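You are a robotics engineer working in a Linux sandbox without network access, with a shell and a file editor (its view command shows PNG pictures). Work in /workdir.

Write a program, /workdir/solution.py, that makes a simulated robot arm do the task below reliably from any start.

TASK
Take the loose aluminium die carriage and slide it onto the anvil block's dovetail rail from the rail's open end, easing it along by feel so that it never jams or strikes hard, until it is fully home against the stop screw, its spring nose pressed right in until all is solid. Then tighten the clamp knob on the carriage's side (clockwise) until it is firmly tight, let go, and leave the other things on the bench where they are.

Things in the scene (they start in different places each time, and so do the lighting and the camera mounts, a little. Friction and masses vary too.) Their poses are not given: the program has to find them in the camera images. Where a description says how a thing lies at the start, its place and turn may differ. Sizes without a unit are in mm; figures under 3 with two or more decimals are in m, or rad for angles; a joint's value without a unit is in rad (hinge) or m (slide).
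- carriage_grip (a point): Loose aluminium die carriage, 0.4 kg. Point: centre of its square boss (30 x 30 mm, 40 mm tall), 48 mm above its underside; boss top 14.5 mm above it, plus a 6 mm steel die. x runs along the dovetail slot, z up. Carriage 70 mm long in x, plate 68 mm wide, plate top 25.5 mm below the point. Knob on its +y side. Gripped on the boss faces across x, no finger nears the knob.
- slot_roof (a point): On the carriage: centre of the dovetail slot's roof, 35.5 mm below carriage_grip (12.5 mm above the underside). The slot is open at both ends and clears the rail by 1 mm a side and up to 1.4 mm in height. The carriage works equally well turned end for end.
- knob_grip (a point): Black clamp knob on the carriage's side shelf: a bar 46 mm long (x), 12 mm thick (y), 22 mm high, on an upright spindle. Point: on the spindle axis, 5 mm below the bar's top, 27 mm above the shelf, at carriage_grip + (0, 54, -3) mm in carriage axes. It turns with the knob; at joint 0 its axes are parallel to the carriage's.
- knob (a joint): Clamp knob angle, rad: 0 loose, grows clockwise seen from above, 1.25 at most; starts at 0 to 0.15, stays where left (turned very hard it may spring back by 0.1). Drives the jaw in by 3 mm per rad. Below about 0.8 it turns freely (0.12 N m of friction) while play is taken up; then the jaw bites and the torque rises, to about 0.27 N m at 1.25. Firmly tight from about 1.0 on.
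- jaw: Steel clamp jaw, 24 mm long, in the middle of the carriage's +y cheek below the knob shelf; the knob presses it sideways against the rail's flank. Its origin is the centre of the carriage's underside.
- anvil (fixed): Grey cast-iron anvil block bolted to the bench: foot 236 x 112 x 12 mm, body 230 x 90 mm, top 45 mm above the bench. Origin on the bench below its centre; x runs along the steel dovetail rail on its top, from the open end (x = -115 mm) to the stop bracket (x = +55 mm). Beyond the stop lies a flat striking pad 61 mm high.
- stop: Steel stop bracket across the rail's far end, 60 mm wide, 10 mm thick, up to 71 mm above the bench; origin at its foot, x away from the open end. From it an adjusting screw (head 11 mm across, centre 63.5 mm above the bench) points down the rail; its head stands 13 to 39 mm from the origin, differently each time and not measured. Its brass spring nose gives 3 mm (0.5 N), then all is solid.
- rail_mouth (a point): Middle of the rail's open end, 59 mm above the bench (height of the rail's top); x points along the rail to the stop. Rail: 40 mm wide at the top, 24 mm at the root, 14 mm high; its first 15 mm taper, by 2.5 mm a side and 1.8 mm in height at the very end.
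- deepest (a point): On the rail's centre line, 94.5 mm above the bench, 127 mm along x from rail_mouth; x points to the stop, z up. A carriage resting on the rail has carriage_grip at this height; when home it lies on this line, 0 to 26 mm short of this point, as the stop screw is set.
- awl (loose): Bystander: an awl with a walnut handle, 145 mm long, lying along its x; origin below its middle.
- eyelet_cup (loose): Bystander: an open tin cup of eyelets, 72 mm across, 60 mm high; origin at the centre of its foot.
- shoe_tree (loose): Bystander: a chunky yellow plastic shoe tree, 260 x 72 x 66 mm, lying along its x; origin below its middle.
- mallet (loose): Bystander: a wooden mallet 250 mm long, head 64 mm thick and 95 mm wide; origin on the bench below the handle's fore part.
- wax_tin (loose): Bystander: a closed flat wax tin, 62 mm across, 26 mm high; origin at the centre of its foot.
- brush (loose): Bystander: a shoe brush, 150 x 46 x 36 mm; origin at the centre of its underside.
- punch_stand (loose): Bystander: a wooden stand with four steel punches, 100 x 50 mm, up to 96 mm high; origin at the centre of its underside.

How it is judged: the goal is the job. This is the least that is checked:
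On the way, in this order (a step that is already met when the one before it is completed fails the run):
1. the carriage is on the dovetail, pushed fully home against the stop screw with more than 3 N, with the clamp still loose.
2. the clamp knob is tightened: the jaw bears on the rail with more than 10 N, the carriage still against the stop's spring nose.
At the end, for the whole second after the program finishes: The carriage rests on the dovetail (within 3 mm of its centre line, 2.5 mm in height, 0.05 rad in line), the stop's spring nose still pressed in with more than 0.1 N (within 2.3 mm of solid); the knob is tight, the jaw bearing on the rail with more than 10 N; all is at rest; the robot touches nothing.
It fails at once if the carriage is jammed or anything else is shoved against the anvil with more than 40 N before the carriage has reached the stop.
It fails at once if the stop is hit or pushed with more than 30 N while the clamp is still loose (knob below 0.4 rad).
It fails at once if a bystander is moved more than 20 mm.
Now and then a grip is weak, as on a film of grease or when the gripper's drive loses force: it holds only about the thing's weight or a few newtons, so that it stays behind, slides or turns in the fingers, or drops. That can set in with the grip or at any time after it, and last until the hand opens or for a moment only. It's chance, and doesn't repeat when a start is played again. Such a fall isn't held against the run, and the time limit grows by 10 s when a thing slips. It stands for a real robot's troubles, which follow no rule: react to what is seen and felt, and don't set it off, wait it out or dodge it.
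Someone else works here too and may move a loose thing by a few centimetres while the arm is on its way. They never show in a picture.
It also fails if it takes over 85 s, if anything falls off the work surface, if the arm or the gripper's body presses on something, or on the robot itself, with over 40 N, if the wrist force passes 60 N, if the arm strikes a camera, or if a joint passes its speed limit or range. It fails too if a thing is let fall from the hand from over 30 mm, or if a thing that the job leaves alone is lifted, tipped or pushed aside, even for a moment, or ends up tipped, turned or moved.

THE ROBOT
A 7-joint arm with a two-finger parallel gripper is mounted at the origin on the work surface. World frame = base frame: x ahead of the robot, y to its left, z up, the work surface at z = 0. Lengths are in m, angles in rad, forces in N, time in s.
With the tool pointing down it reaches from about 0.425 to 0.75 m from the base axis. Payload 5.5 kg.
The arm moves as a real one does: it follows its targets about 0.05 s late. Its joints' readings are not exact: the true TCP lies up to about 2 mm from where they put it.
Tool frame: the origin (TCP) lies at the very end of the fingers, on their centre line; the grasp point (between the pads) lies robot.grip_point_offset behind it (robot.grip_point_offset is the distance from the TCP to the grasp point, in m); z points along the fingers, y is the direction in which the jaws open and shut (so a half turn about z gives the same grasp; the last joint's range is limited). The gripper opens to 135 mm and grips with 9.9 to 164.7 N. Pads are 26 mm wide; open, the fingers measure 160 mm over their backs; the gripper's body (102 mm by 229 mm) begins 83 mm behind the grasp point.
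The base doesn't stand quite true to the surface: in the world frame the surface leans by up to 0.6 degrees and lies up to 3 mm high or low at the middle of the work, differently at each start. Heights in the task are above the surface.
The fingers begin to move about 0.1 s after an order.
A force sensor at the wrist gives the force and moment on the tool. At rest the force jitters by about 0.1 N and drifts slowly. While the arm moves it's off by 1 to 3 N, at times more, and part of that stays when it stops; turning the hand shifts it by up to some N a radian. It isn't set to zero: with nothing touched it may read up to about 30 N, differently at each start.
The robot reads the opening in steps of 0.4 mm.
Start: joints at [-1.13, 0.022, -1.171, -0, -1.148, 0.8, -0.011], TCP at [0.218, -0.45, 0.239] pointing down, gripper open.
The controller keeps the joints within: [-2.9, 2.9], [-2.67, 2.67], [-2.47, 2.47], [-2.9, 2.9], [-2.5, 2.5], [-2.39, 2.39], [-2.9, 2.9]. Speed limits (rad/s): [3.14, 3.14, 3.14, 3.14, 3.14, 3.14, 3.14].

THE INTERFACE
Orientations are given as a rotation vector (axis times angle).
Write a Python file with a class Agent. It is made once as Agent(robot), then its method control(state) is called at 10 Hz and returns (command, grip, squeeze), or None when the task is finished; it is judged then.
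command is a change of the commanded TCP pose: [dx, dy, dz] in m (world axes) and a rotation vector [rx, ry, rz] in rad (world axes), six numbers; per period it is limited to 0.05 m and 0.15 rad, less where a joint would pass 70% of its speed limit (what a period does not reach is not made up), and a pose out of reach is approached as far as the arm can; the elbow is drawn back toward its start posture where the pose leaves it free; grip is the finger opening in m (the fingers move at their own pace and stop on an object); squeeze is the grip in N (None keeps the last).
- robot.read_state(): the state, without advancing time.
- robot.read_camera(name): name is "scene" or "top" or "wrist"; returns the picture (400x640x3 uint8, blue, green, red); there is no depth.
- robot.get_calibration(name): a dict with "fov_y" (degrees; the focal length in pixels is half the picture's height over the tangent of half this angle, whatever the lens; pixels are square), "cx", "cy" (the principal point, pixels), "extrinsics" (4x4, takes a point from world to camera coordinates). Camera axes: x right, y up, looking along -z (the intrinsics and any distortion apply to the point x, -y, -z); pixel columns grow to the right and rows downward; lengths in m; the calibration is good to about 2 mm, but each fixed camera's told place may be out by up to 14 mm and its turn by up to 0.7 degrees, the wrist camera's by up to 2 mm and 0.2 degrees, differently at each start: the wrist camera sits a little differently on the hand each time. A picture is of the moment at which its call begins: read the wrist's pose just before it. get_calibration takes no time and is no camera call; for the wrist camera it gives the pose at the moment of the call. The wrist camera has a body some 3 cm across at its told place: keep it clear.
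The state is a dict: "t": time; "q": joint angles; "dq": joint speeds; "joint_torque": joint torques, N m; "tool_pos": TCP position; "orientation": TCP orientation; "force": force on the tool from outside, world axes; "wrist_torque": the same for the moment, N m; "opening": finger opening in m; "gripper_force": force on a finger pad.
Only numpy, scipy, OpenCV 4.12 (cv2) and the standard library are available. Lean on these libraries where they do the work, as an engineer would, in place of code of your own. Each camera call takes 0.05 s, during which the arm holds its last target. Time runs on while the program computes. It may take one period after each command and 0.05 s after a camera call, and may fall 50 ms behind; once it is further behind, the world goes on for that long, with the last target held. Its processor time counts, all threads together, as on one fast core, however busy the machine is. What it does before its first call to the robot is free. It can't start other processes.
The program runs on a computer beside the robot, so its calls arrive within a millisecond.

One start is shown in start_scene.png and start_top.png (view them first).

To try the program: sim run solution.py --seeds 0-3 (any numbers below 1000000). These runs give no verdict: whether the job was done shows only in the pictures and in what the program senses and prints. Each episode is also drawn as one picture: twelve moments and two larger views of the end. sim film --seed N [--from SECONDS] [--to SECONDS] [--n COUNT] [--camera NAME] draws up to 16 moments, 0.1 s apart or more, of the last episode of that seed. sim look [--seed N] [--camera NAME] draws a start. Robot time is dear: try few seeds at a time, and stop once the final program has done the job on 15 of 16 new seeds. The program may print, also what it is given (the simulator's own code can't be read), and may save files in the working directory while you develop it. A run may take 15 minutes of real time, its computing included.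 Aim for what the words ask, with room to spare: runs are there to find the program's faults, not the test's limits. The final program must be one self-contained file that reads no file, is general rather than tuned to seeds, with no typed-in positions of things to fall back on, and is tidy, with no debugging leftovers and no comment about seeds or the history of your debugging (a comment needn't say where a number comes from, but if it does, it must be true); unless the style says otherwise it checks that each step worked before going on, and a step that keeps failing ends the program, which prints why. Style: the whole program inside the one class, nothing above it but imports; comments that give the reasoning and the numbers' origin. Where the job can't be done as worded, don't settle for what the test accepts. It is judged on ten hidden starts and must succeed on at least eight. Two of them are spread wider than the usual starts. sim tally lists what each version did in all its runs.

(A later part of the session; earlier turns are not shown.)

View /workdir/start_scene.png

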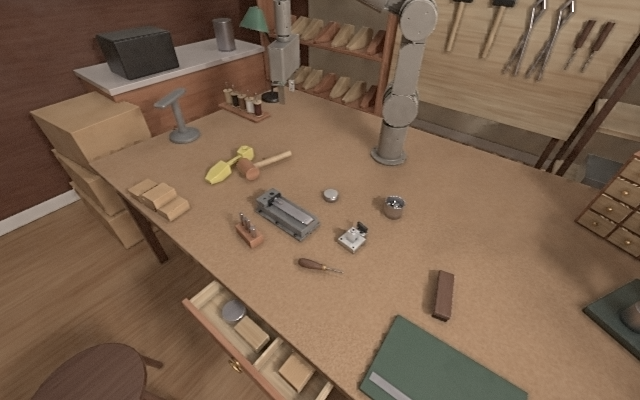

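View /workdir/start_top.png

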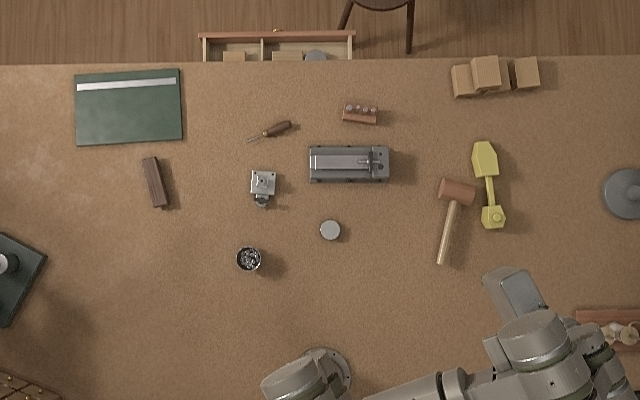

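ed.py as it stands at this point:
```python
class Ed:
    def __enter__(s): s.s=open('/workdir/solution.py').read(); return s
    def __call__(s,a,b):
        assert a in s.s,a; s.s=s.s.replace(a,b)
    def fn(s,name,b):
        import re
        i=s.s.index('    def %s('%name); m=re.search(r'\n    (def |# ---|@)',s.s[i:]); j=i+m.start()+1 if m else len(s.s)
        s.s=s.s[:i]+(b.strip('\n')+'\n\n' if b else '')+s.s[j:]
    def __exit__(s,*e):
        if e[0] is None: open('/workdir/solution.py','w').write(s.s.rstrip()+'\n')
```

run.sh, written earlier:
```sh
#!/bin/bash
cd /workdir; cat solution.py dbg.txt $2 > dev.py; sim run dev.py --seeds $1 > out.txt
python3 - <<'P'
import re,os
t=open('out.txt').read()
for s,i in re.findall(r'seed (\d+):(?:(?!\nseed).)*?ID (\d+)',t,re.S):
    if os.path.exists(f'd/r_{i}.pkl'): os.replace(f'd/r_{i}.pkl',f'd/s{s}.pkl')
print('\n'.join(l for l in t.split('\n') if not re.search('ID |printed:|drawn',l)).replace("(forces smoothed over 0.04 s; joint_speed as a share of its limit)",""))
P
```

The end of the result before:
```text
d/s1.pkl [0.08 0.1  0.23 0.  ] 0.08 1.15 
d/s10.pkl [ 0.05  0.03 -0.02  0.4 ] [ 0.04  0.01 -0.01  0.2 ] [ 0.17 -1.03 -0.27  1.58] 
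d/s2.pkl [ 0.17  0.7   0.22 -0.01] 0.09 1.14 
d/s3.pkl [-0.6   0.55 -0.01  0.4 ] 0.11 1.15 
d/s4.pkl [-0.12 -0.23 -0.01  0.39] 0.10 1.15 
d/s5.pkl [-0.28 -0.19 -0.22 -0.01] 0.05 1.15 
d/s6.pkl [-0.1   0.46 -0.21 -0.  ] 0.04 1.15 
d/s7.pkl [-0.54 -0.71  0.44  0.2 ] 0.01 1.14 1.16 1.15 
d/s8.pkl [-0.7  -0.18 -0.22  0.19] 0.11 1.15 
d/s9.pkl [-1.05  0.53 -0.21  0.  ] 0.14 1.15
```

```bash
cd /workdir; python3 - <<'E'
from ed import *
with Ed() as e:
    e('''        # 2.5 pixels are some 2 mm of sliding or 2 degrees of turning; less can be felt out.
        if np.abs(self.held_marks(view) - self.marks).max() > 2.5:''','''        # The limits are about twice the marks' scatter. At the bore that is 1 mm of sliding
        # or 1 degree of turning, which the slot's play still forgives.
        plate, bore = np.abs(self.held_marks(view) - self.marks).max(1)
        if plate > 2.5 or bore > 1.1:''')
E
cat > inj.py <<'E'
import pickle,sys
M={}
for kv in sys.argv[1:]:
    s,k=kv.split('=');V=pickle.load(open(f'd/s{s}.pkl','rb'))[1]
    M['%08d'%(abs(V[0]['extrinsics'][0][3])*1e9%1e8)]=k
open('inj.txt','w').write('''
B2=Agent
class Agent(B2):
    done=False;on=False;n=0
    def on_rail(s,x,h):
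        T=super().on_rail(x,h);k=M.get(s.id,'')
        if k.startswith('off') and abs(x-s.MOUTH+.005)<1e-6 and not s.done:
            s.done=True;_,y,z=k.split(',');T=s.pose(s.anvil[:3,:3]@[0,float(y)/1e3,float(z)/1e3])@T
        return T
    def control(s,st):
        r=super().control(st)
        if r is None: return r
        k=M.get(s.id,'');ph=s.L[-1]['ph']
        if len(s.L)==1:print('FAULT',k)
        if not s.done:
            if 'carry_to_mouth' in ph:s.n+=1
            if (k=='carry' and s.n==15) or (k.startswith('at') and 'feed' in ph and s.progress()>float(k[2:])/1e3) or (k=='knob' and 'tighten_knob' in ph and s.grip==0 and s.wrench()[5]>.17):
                s.done=s.on=True;print('inject',st['t'])
        if s.on and s.grip>.02:s.on=False
        if s.on:
            s.m=getattr(s,'m',0)+1
            if k=='knob': return r[0],.016,10
            if k=='carry' or k=='at-153' or (s.held is not None and s.progress()<-.156): return r[0],(.0315 if s.m<4 else 0),10
            return r[0],.0304,10
        return r
M=%r
'''%M)
E
python3 inj.py 1=carry 2=at-153 3=at-142 4=at-120 5=knob 6=off,2,0 8=off,0,-1.2 9=off,-1.5,2; ./run.sh 1-6 inj.txt;  ./run.sh 8-9 inj.txt
```

```text
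seed 1: stopped at 22.62 s: the force at the wrist passed 60 N (22.62 s, 1.57 s of it while the program computed)
  peaks : {'wrist_N': 63.27, 'joint_speed': 0.39}
    FAULT carry
    inject 17.4833
    Setback at 18.1 s: the carriage slipped out of the fingers.
seed 2: ran (60.72 s, 1.67 s of it while the program computed)
  peaks : {'wrist_N': 17.32, 'joint_speed': 0.4}; upsets: ['carriage was moved 19 mm at 8.8 s']
    FAULT at-153
    inject 20.5583
    The carriage caught at 20.8 s; easing it past.
    Setback at 21.2 s: the carriage slipped out of the fingers.
    Knob seen at 1.15 rad after 0.25 N m.
    Done at 59.3 s: the carriage is home and clamped.
seed 3: ran (58.7 s, 1.2 s of it while the program computed)
  peaks : {'wrist_N': 18.56, 'joint_speed': 0.4}; upsets: ['carriage was moved 25 mm at 4.6 s']
    FAULT at-142
    inject 23.75
    The carriage caught at 24.9 s; easing it past.
    The carriage caught at 26.9 s; easing it past.
    The grip gave way on the rail at 30.4 s; gripping anew.
    The grip gave way on the rail at 32.2 s; gripping anew.
    Knob seen at 1.16 rad after 0.27 N m.
    Done at 57.3 s: the carriage is home and clamped.
seed 4: ran (50.8 s, 1.2 s of it while the program computed)
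  peaks : {'wrist_N': 16.39, 'joint_speed': 0.4}
    FAULT at-120
    inject 24.5417
    The grip gave way on the rail at 25.2 s; gripping anew.
    Knob seen at 1.14 rad after 0.25 N m.
    Done at 49.4 s: the carriage is home and clamped.
seed 5: ran (45.39 s, 1.19 s of it while the program computed)
  peaks : {'wrist_N': 15.94, 'joint_speed': 0.4}
    FAULT knob
    inject 41.7833
    Knob seen at 1.16 rad after 0.18 N m.
    Done at 44.0 s: the carriage is home and clamped.
seed 6: ran (54.26 s, 1.71 s of it while the program computed)
  peaks : {'wrist_N': 15.62, 'joint_speed': 0.42}
    FAULT off,2,0
    Setback at 16.2 s: the carriage slipped out of the fingers.
    The carriage caught at 31.0 s; easing it past.
    Knob seen at 1.17 rad after 0.25 N m.
    Done at 52.9 s: the carriage is home and clamped.
6 run

seed 8: ran (49.89 s, 1.19 s of it while the program computed)
  peaks : {'wrist_N': 16.4, 'joint_speed': 0.39}; upsets: ['carriage was moved 16 mm at 9.1 s']
    FAULT off,0,-1.2
    The carriage caught at 23.9 s; easing it past.
    Knob seen at 1.17 rad after 0.26 N m.
    Done at 48.5 s: the carriage is home and clamped.
seed 9: ran (51.38 s, 1.18 s of it while the program computed)
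  peaks : {'wrist_N': 12.98, 'joint_speed': 0.39}; upsets: ['carriage was moved 22 mm at 9.5 s']
    FAULT off,-1.5,2
    The carriage caught at 21.9 s; easing it past.
    Knob seen at 1.15 rad after 0.26 N m.
    Done at 50.0 s: the carriage is home and clamped.
2 run
```

```bash
cd /workdir; python3 show.py 5 36 45 >/dev/null; cp m.png m5.png; python3 show.py 3 20 45 >/dev/null; cp m.png m3.png;python3 show.py 2 >/dev/null; cp v.png v2.png; python3 show.py 1 14 24; sim film --seed 1 --from 17.3 --to 22.6 --n 16
```

View /workdir/m3.png

View /workdir/m5.png

View /workdir/v2.png

```text
0.0 search [(array([ 0.64, -0.12]), -1.26, 0.88)]
0.0 search [(array([0.57, 0.28]), -1.68, 0.85)]
4.1 search [(array([ 0.65, -0.14]), -1.31, 0.87)]
4.1 fit measure_anvil [-0.21  0.97  0.   12.38] 1.00
touch 0.01
10.2 search [(array([0.58, 0.25]), -1.68, 0.89)]
10.2 fit look_for_carriage [-0.17 -0.74 -0.   18.74] 0.98
0.0 measure_anvil; 4.1 settle_at; 6.5 touch_down; 8.0 measure_anvil; 8.6 look_for_carriage; picture: /workdir/pics/part_0_1.png
Traceback (most recent call last):
  File "/workdir/show.py", line 24, in <module>
    P=(Ai@g('tool'))[:,:3,3]*1e3;T=(Ai@g('target'))[:,:3,3]*1e3
       ~~^~~~~~~~~~
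ValueError: matmul: Input operand 1 has a mismatch in its core dimension 0, with gufunc signature (n?,k),(k,m?)->(n?,m?) (size 0 is different from 4)
```

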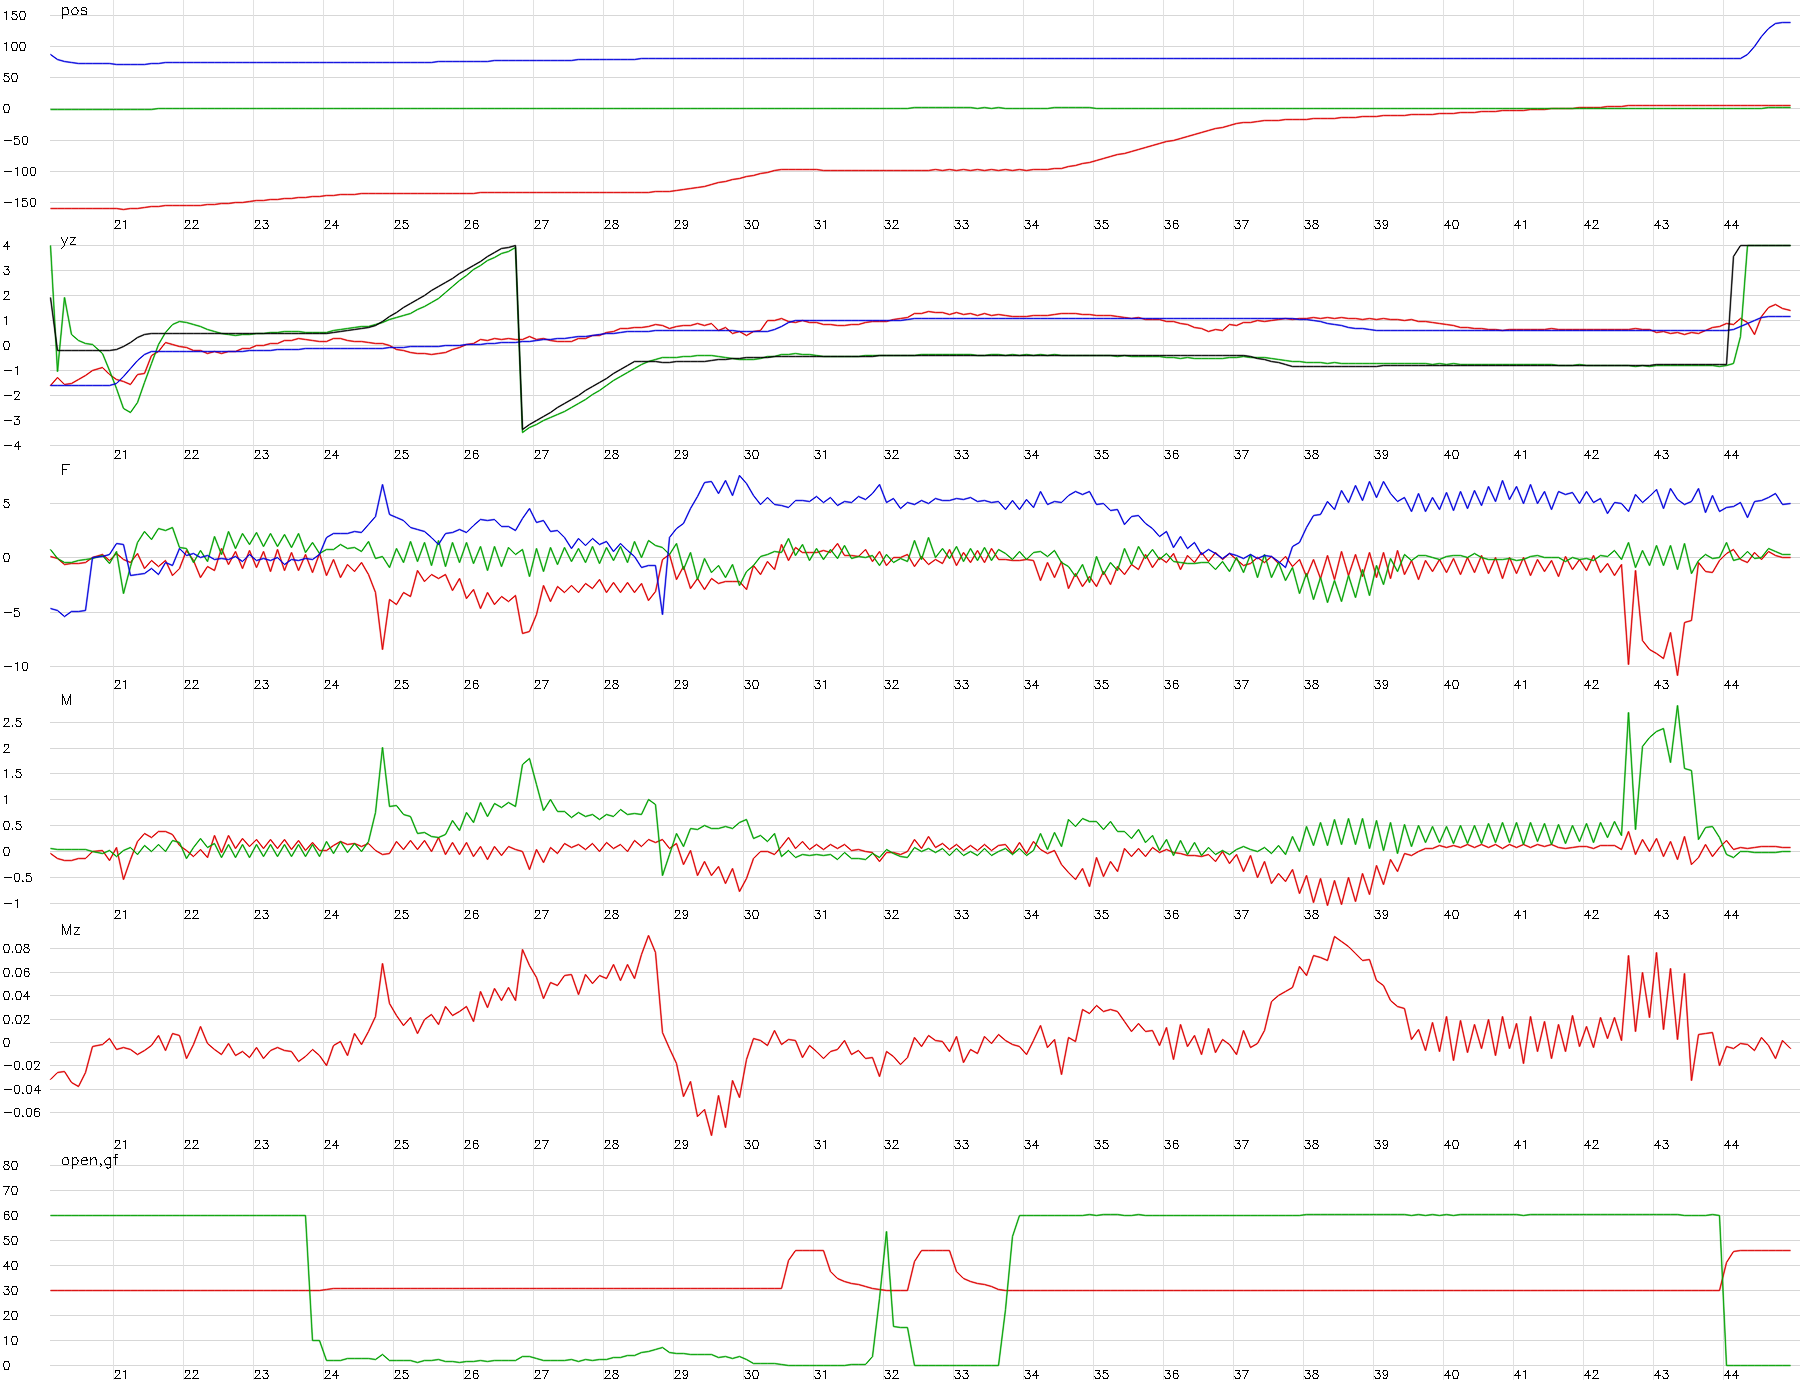

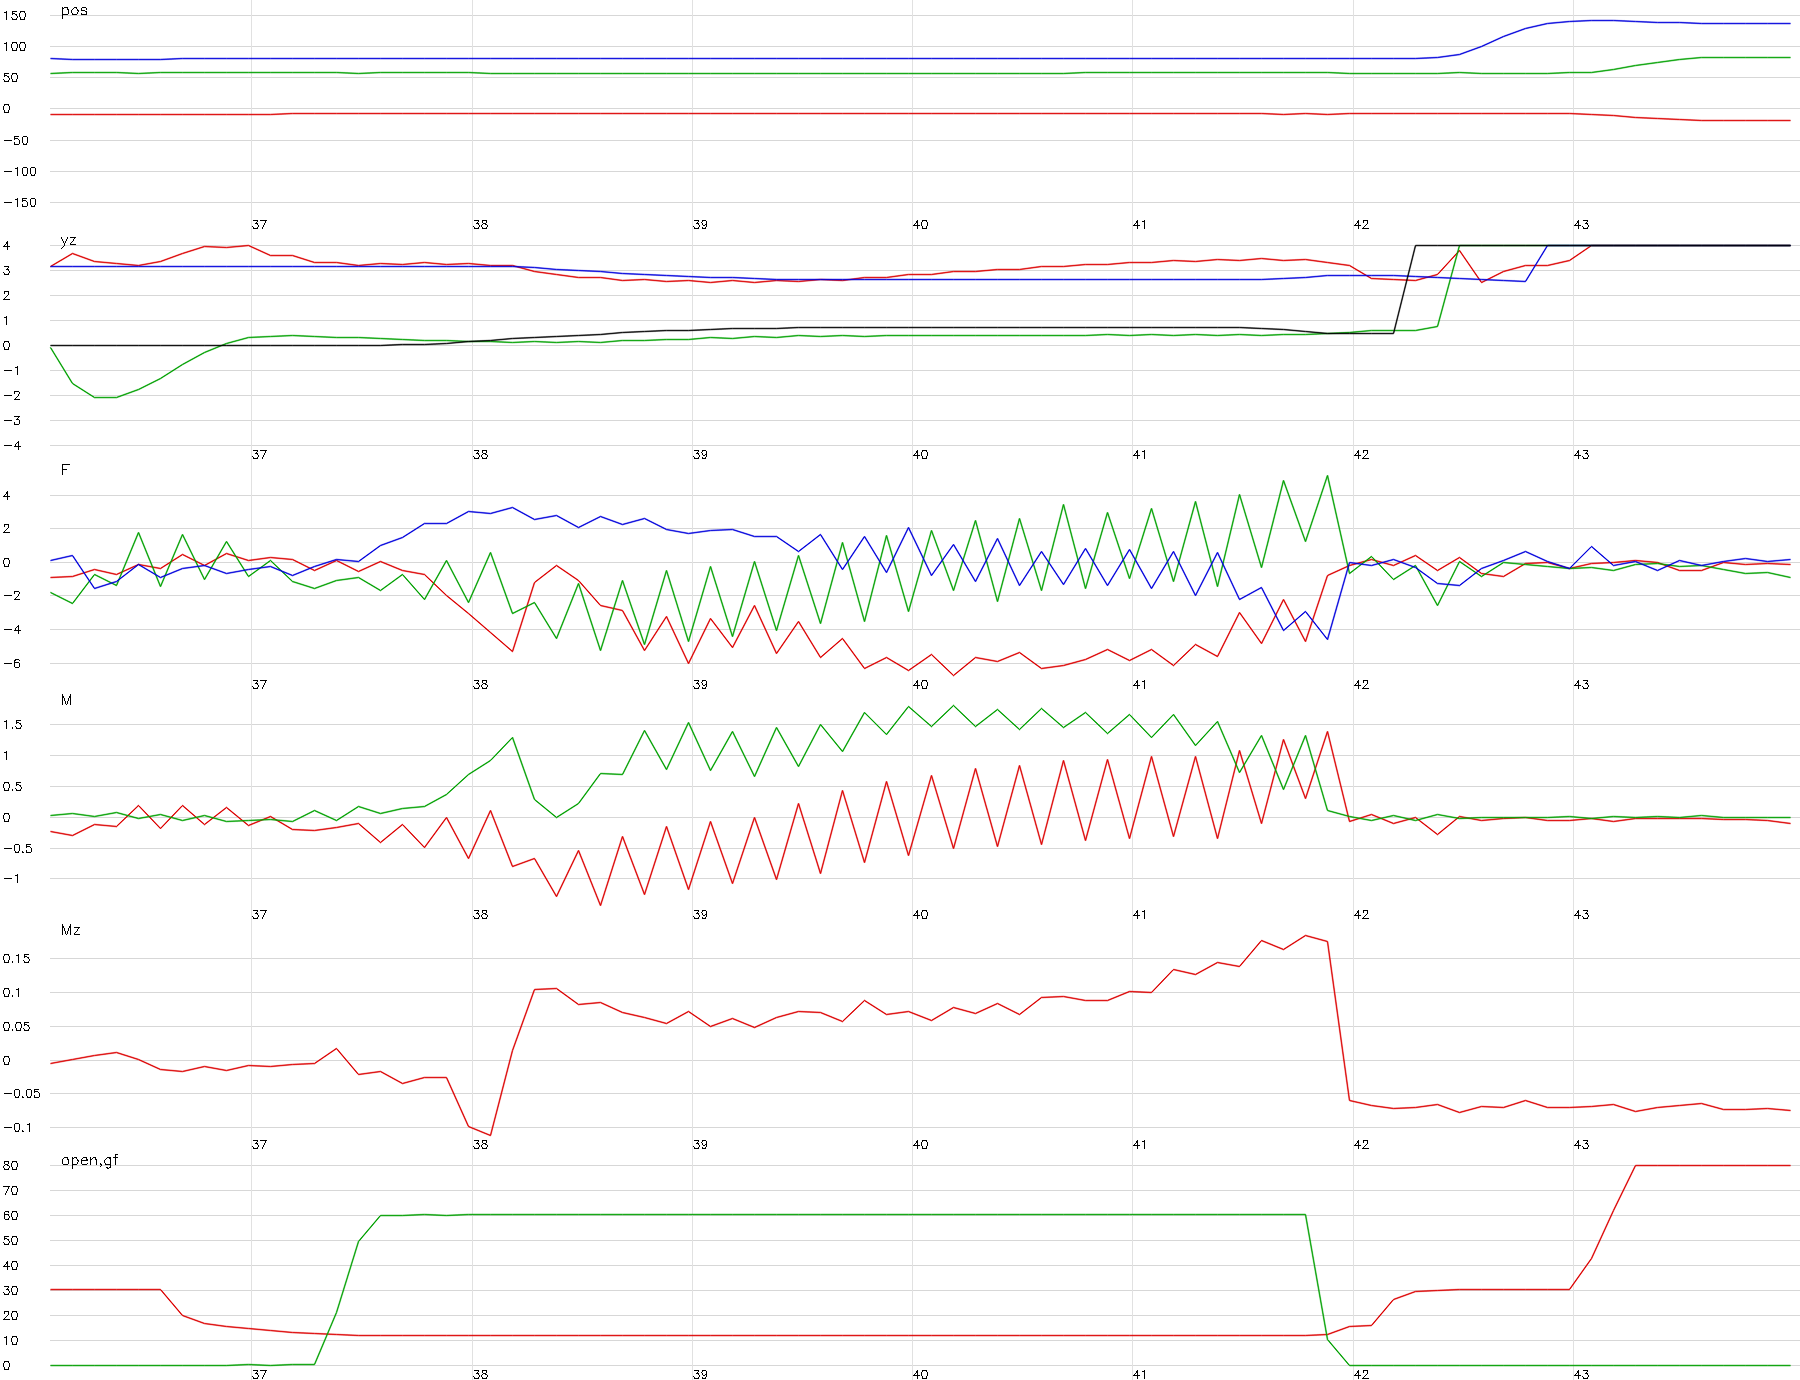

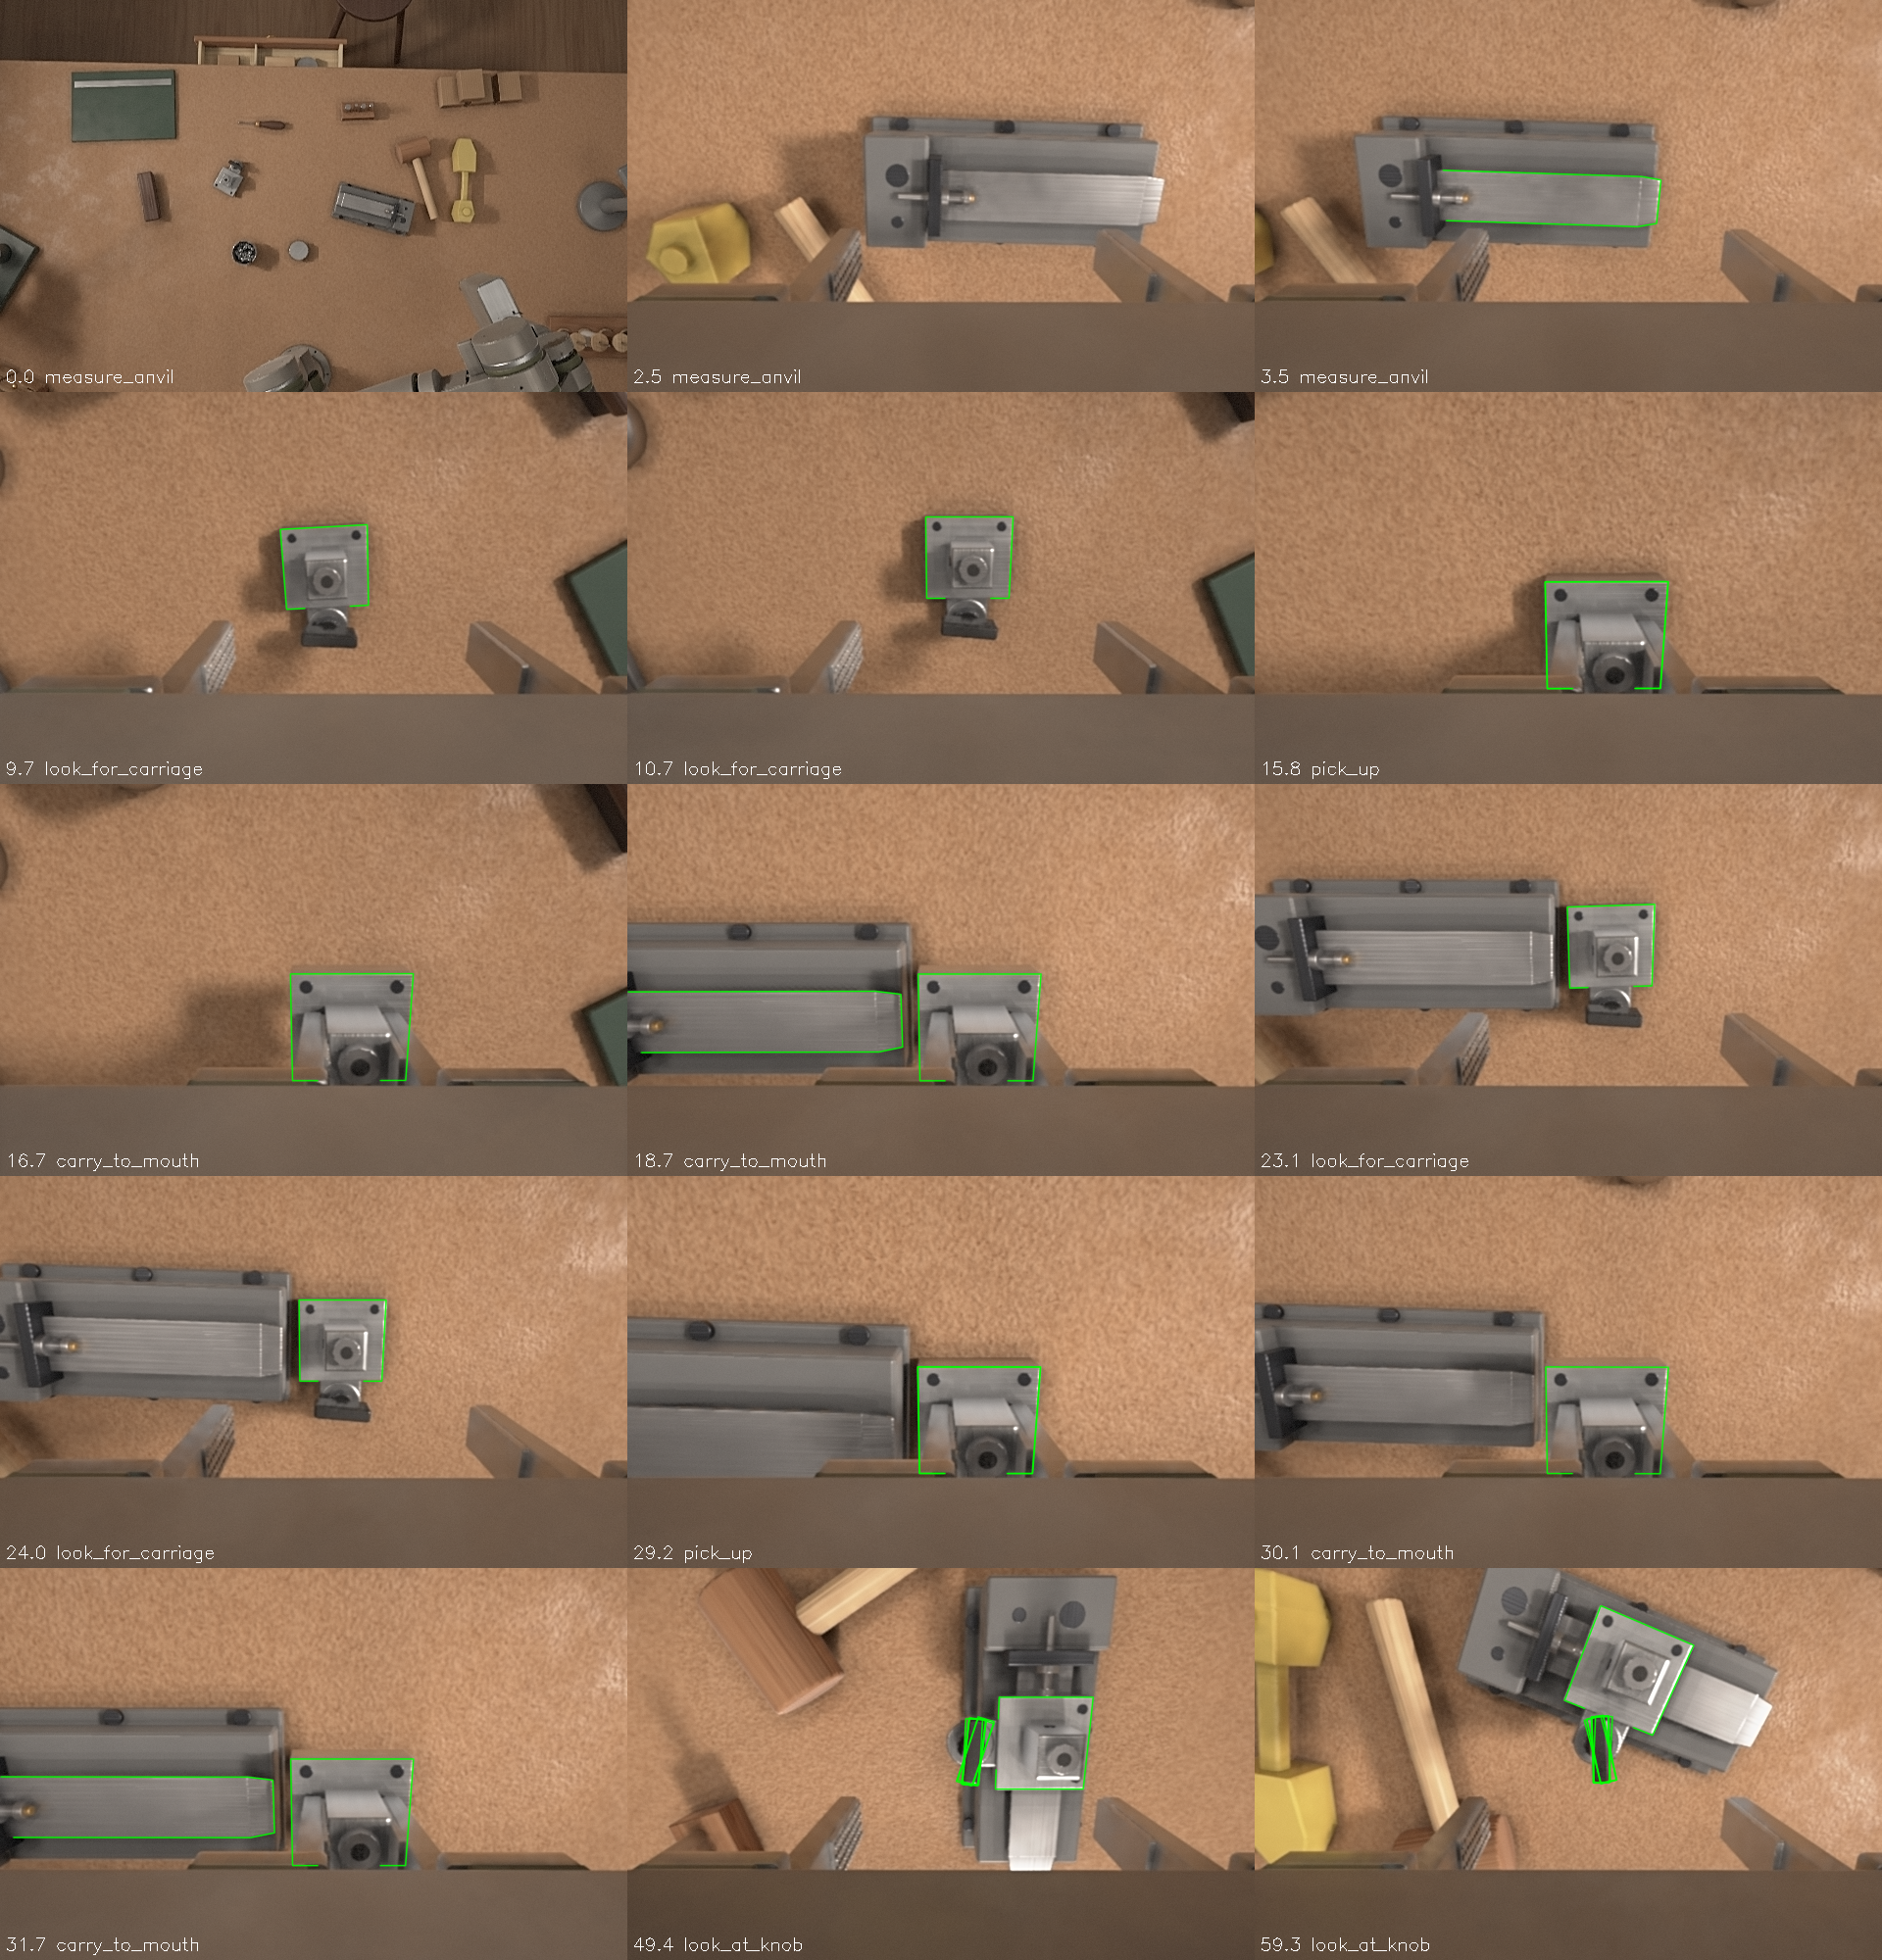

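```bash
cd /workdir; sim film --seed 1 --from 17.3 --to 22.6 --n 12 --camera wrist
```

```bash
cd /workdir; cp $(ls -t pics/part* | head -1) m.png
```

View /workdir/m.png

```text
picture: /workdir/pics/part_1_1.png
```

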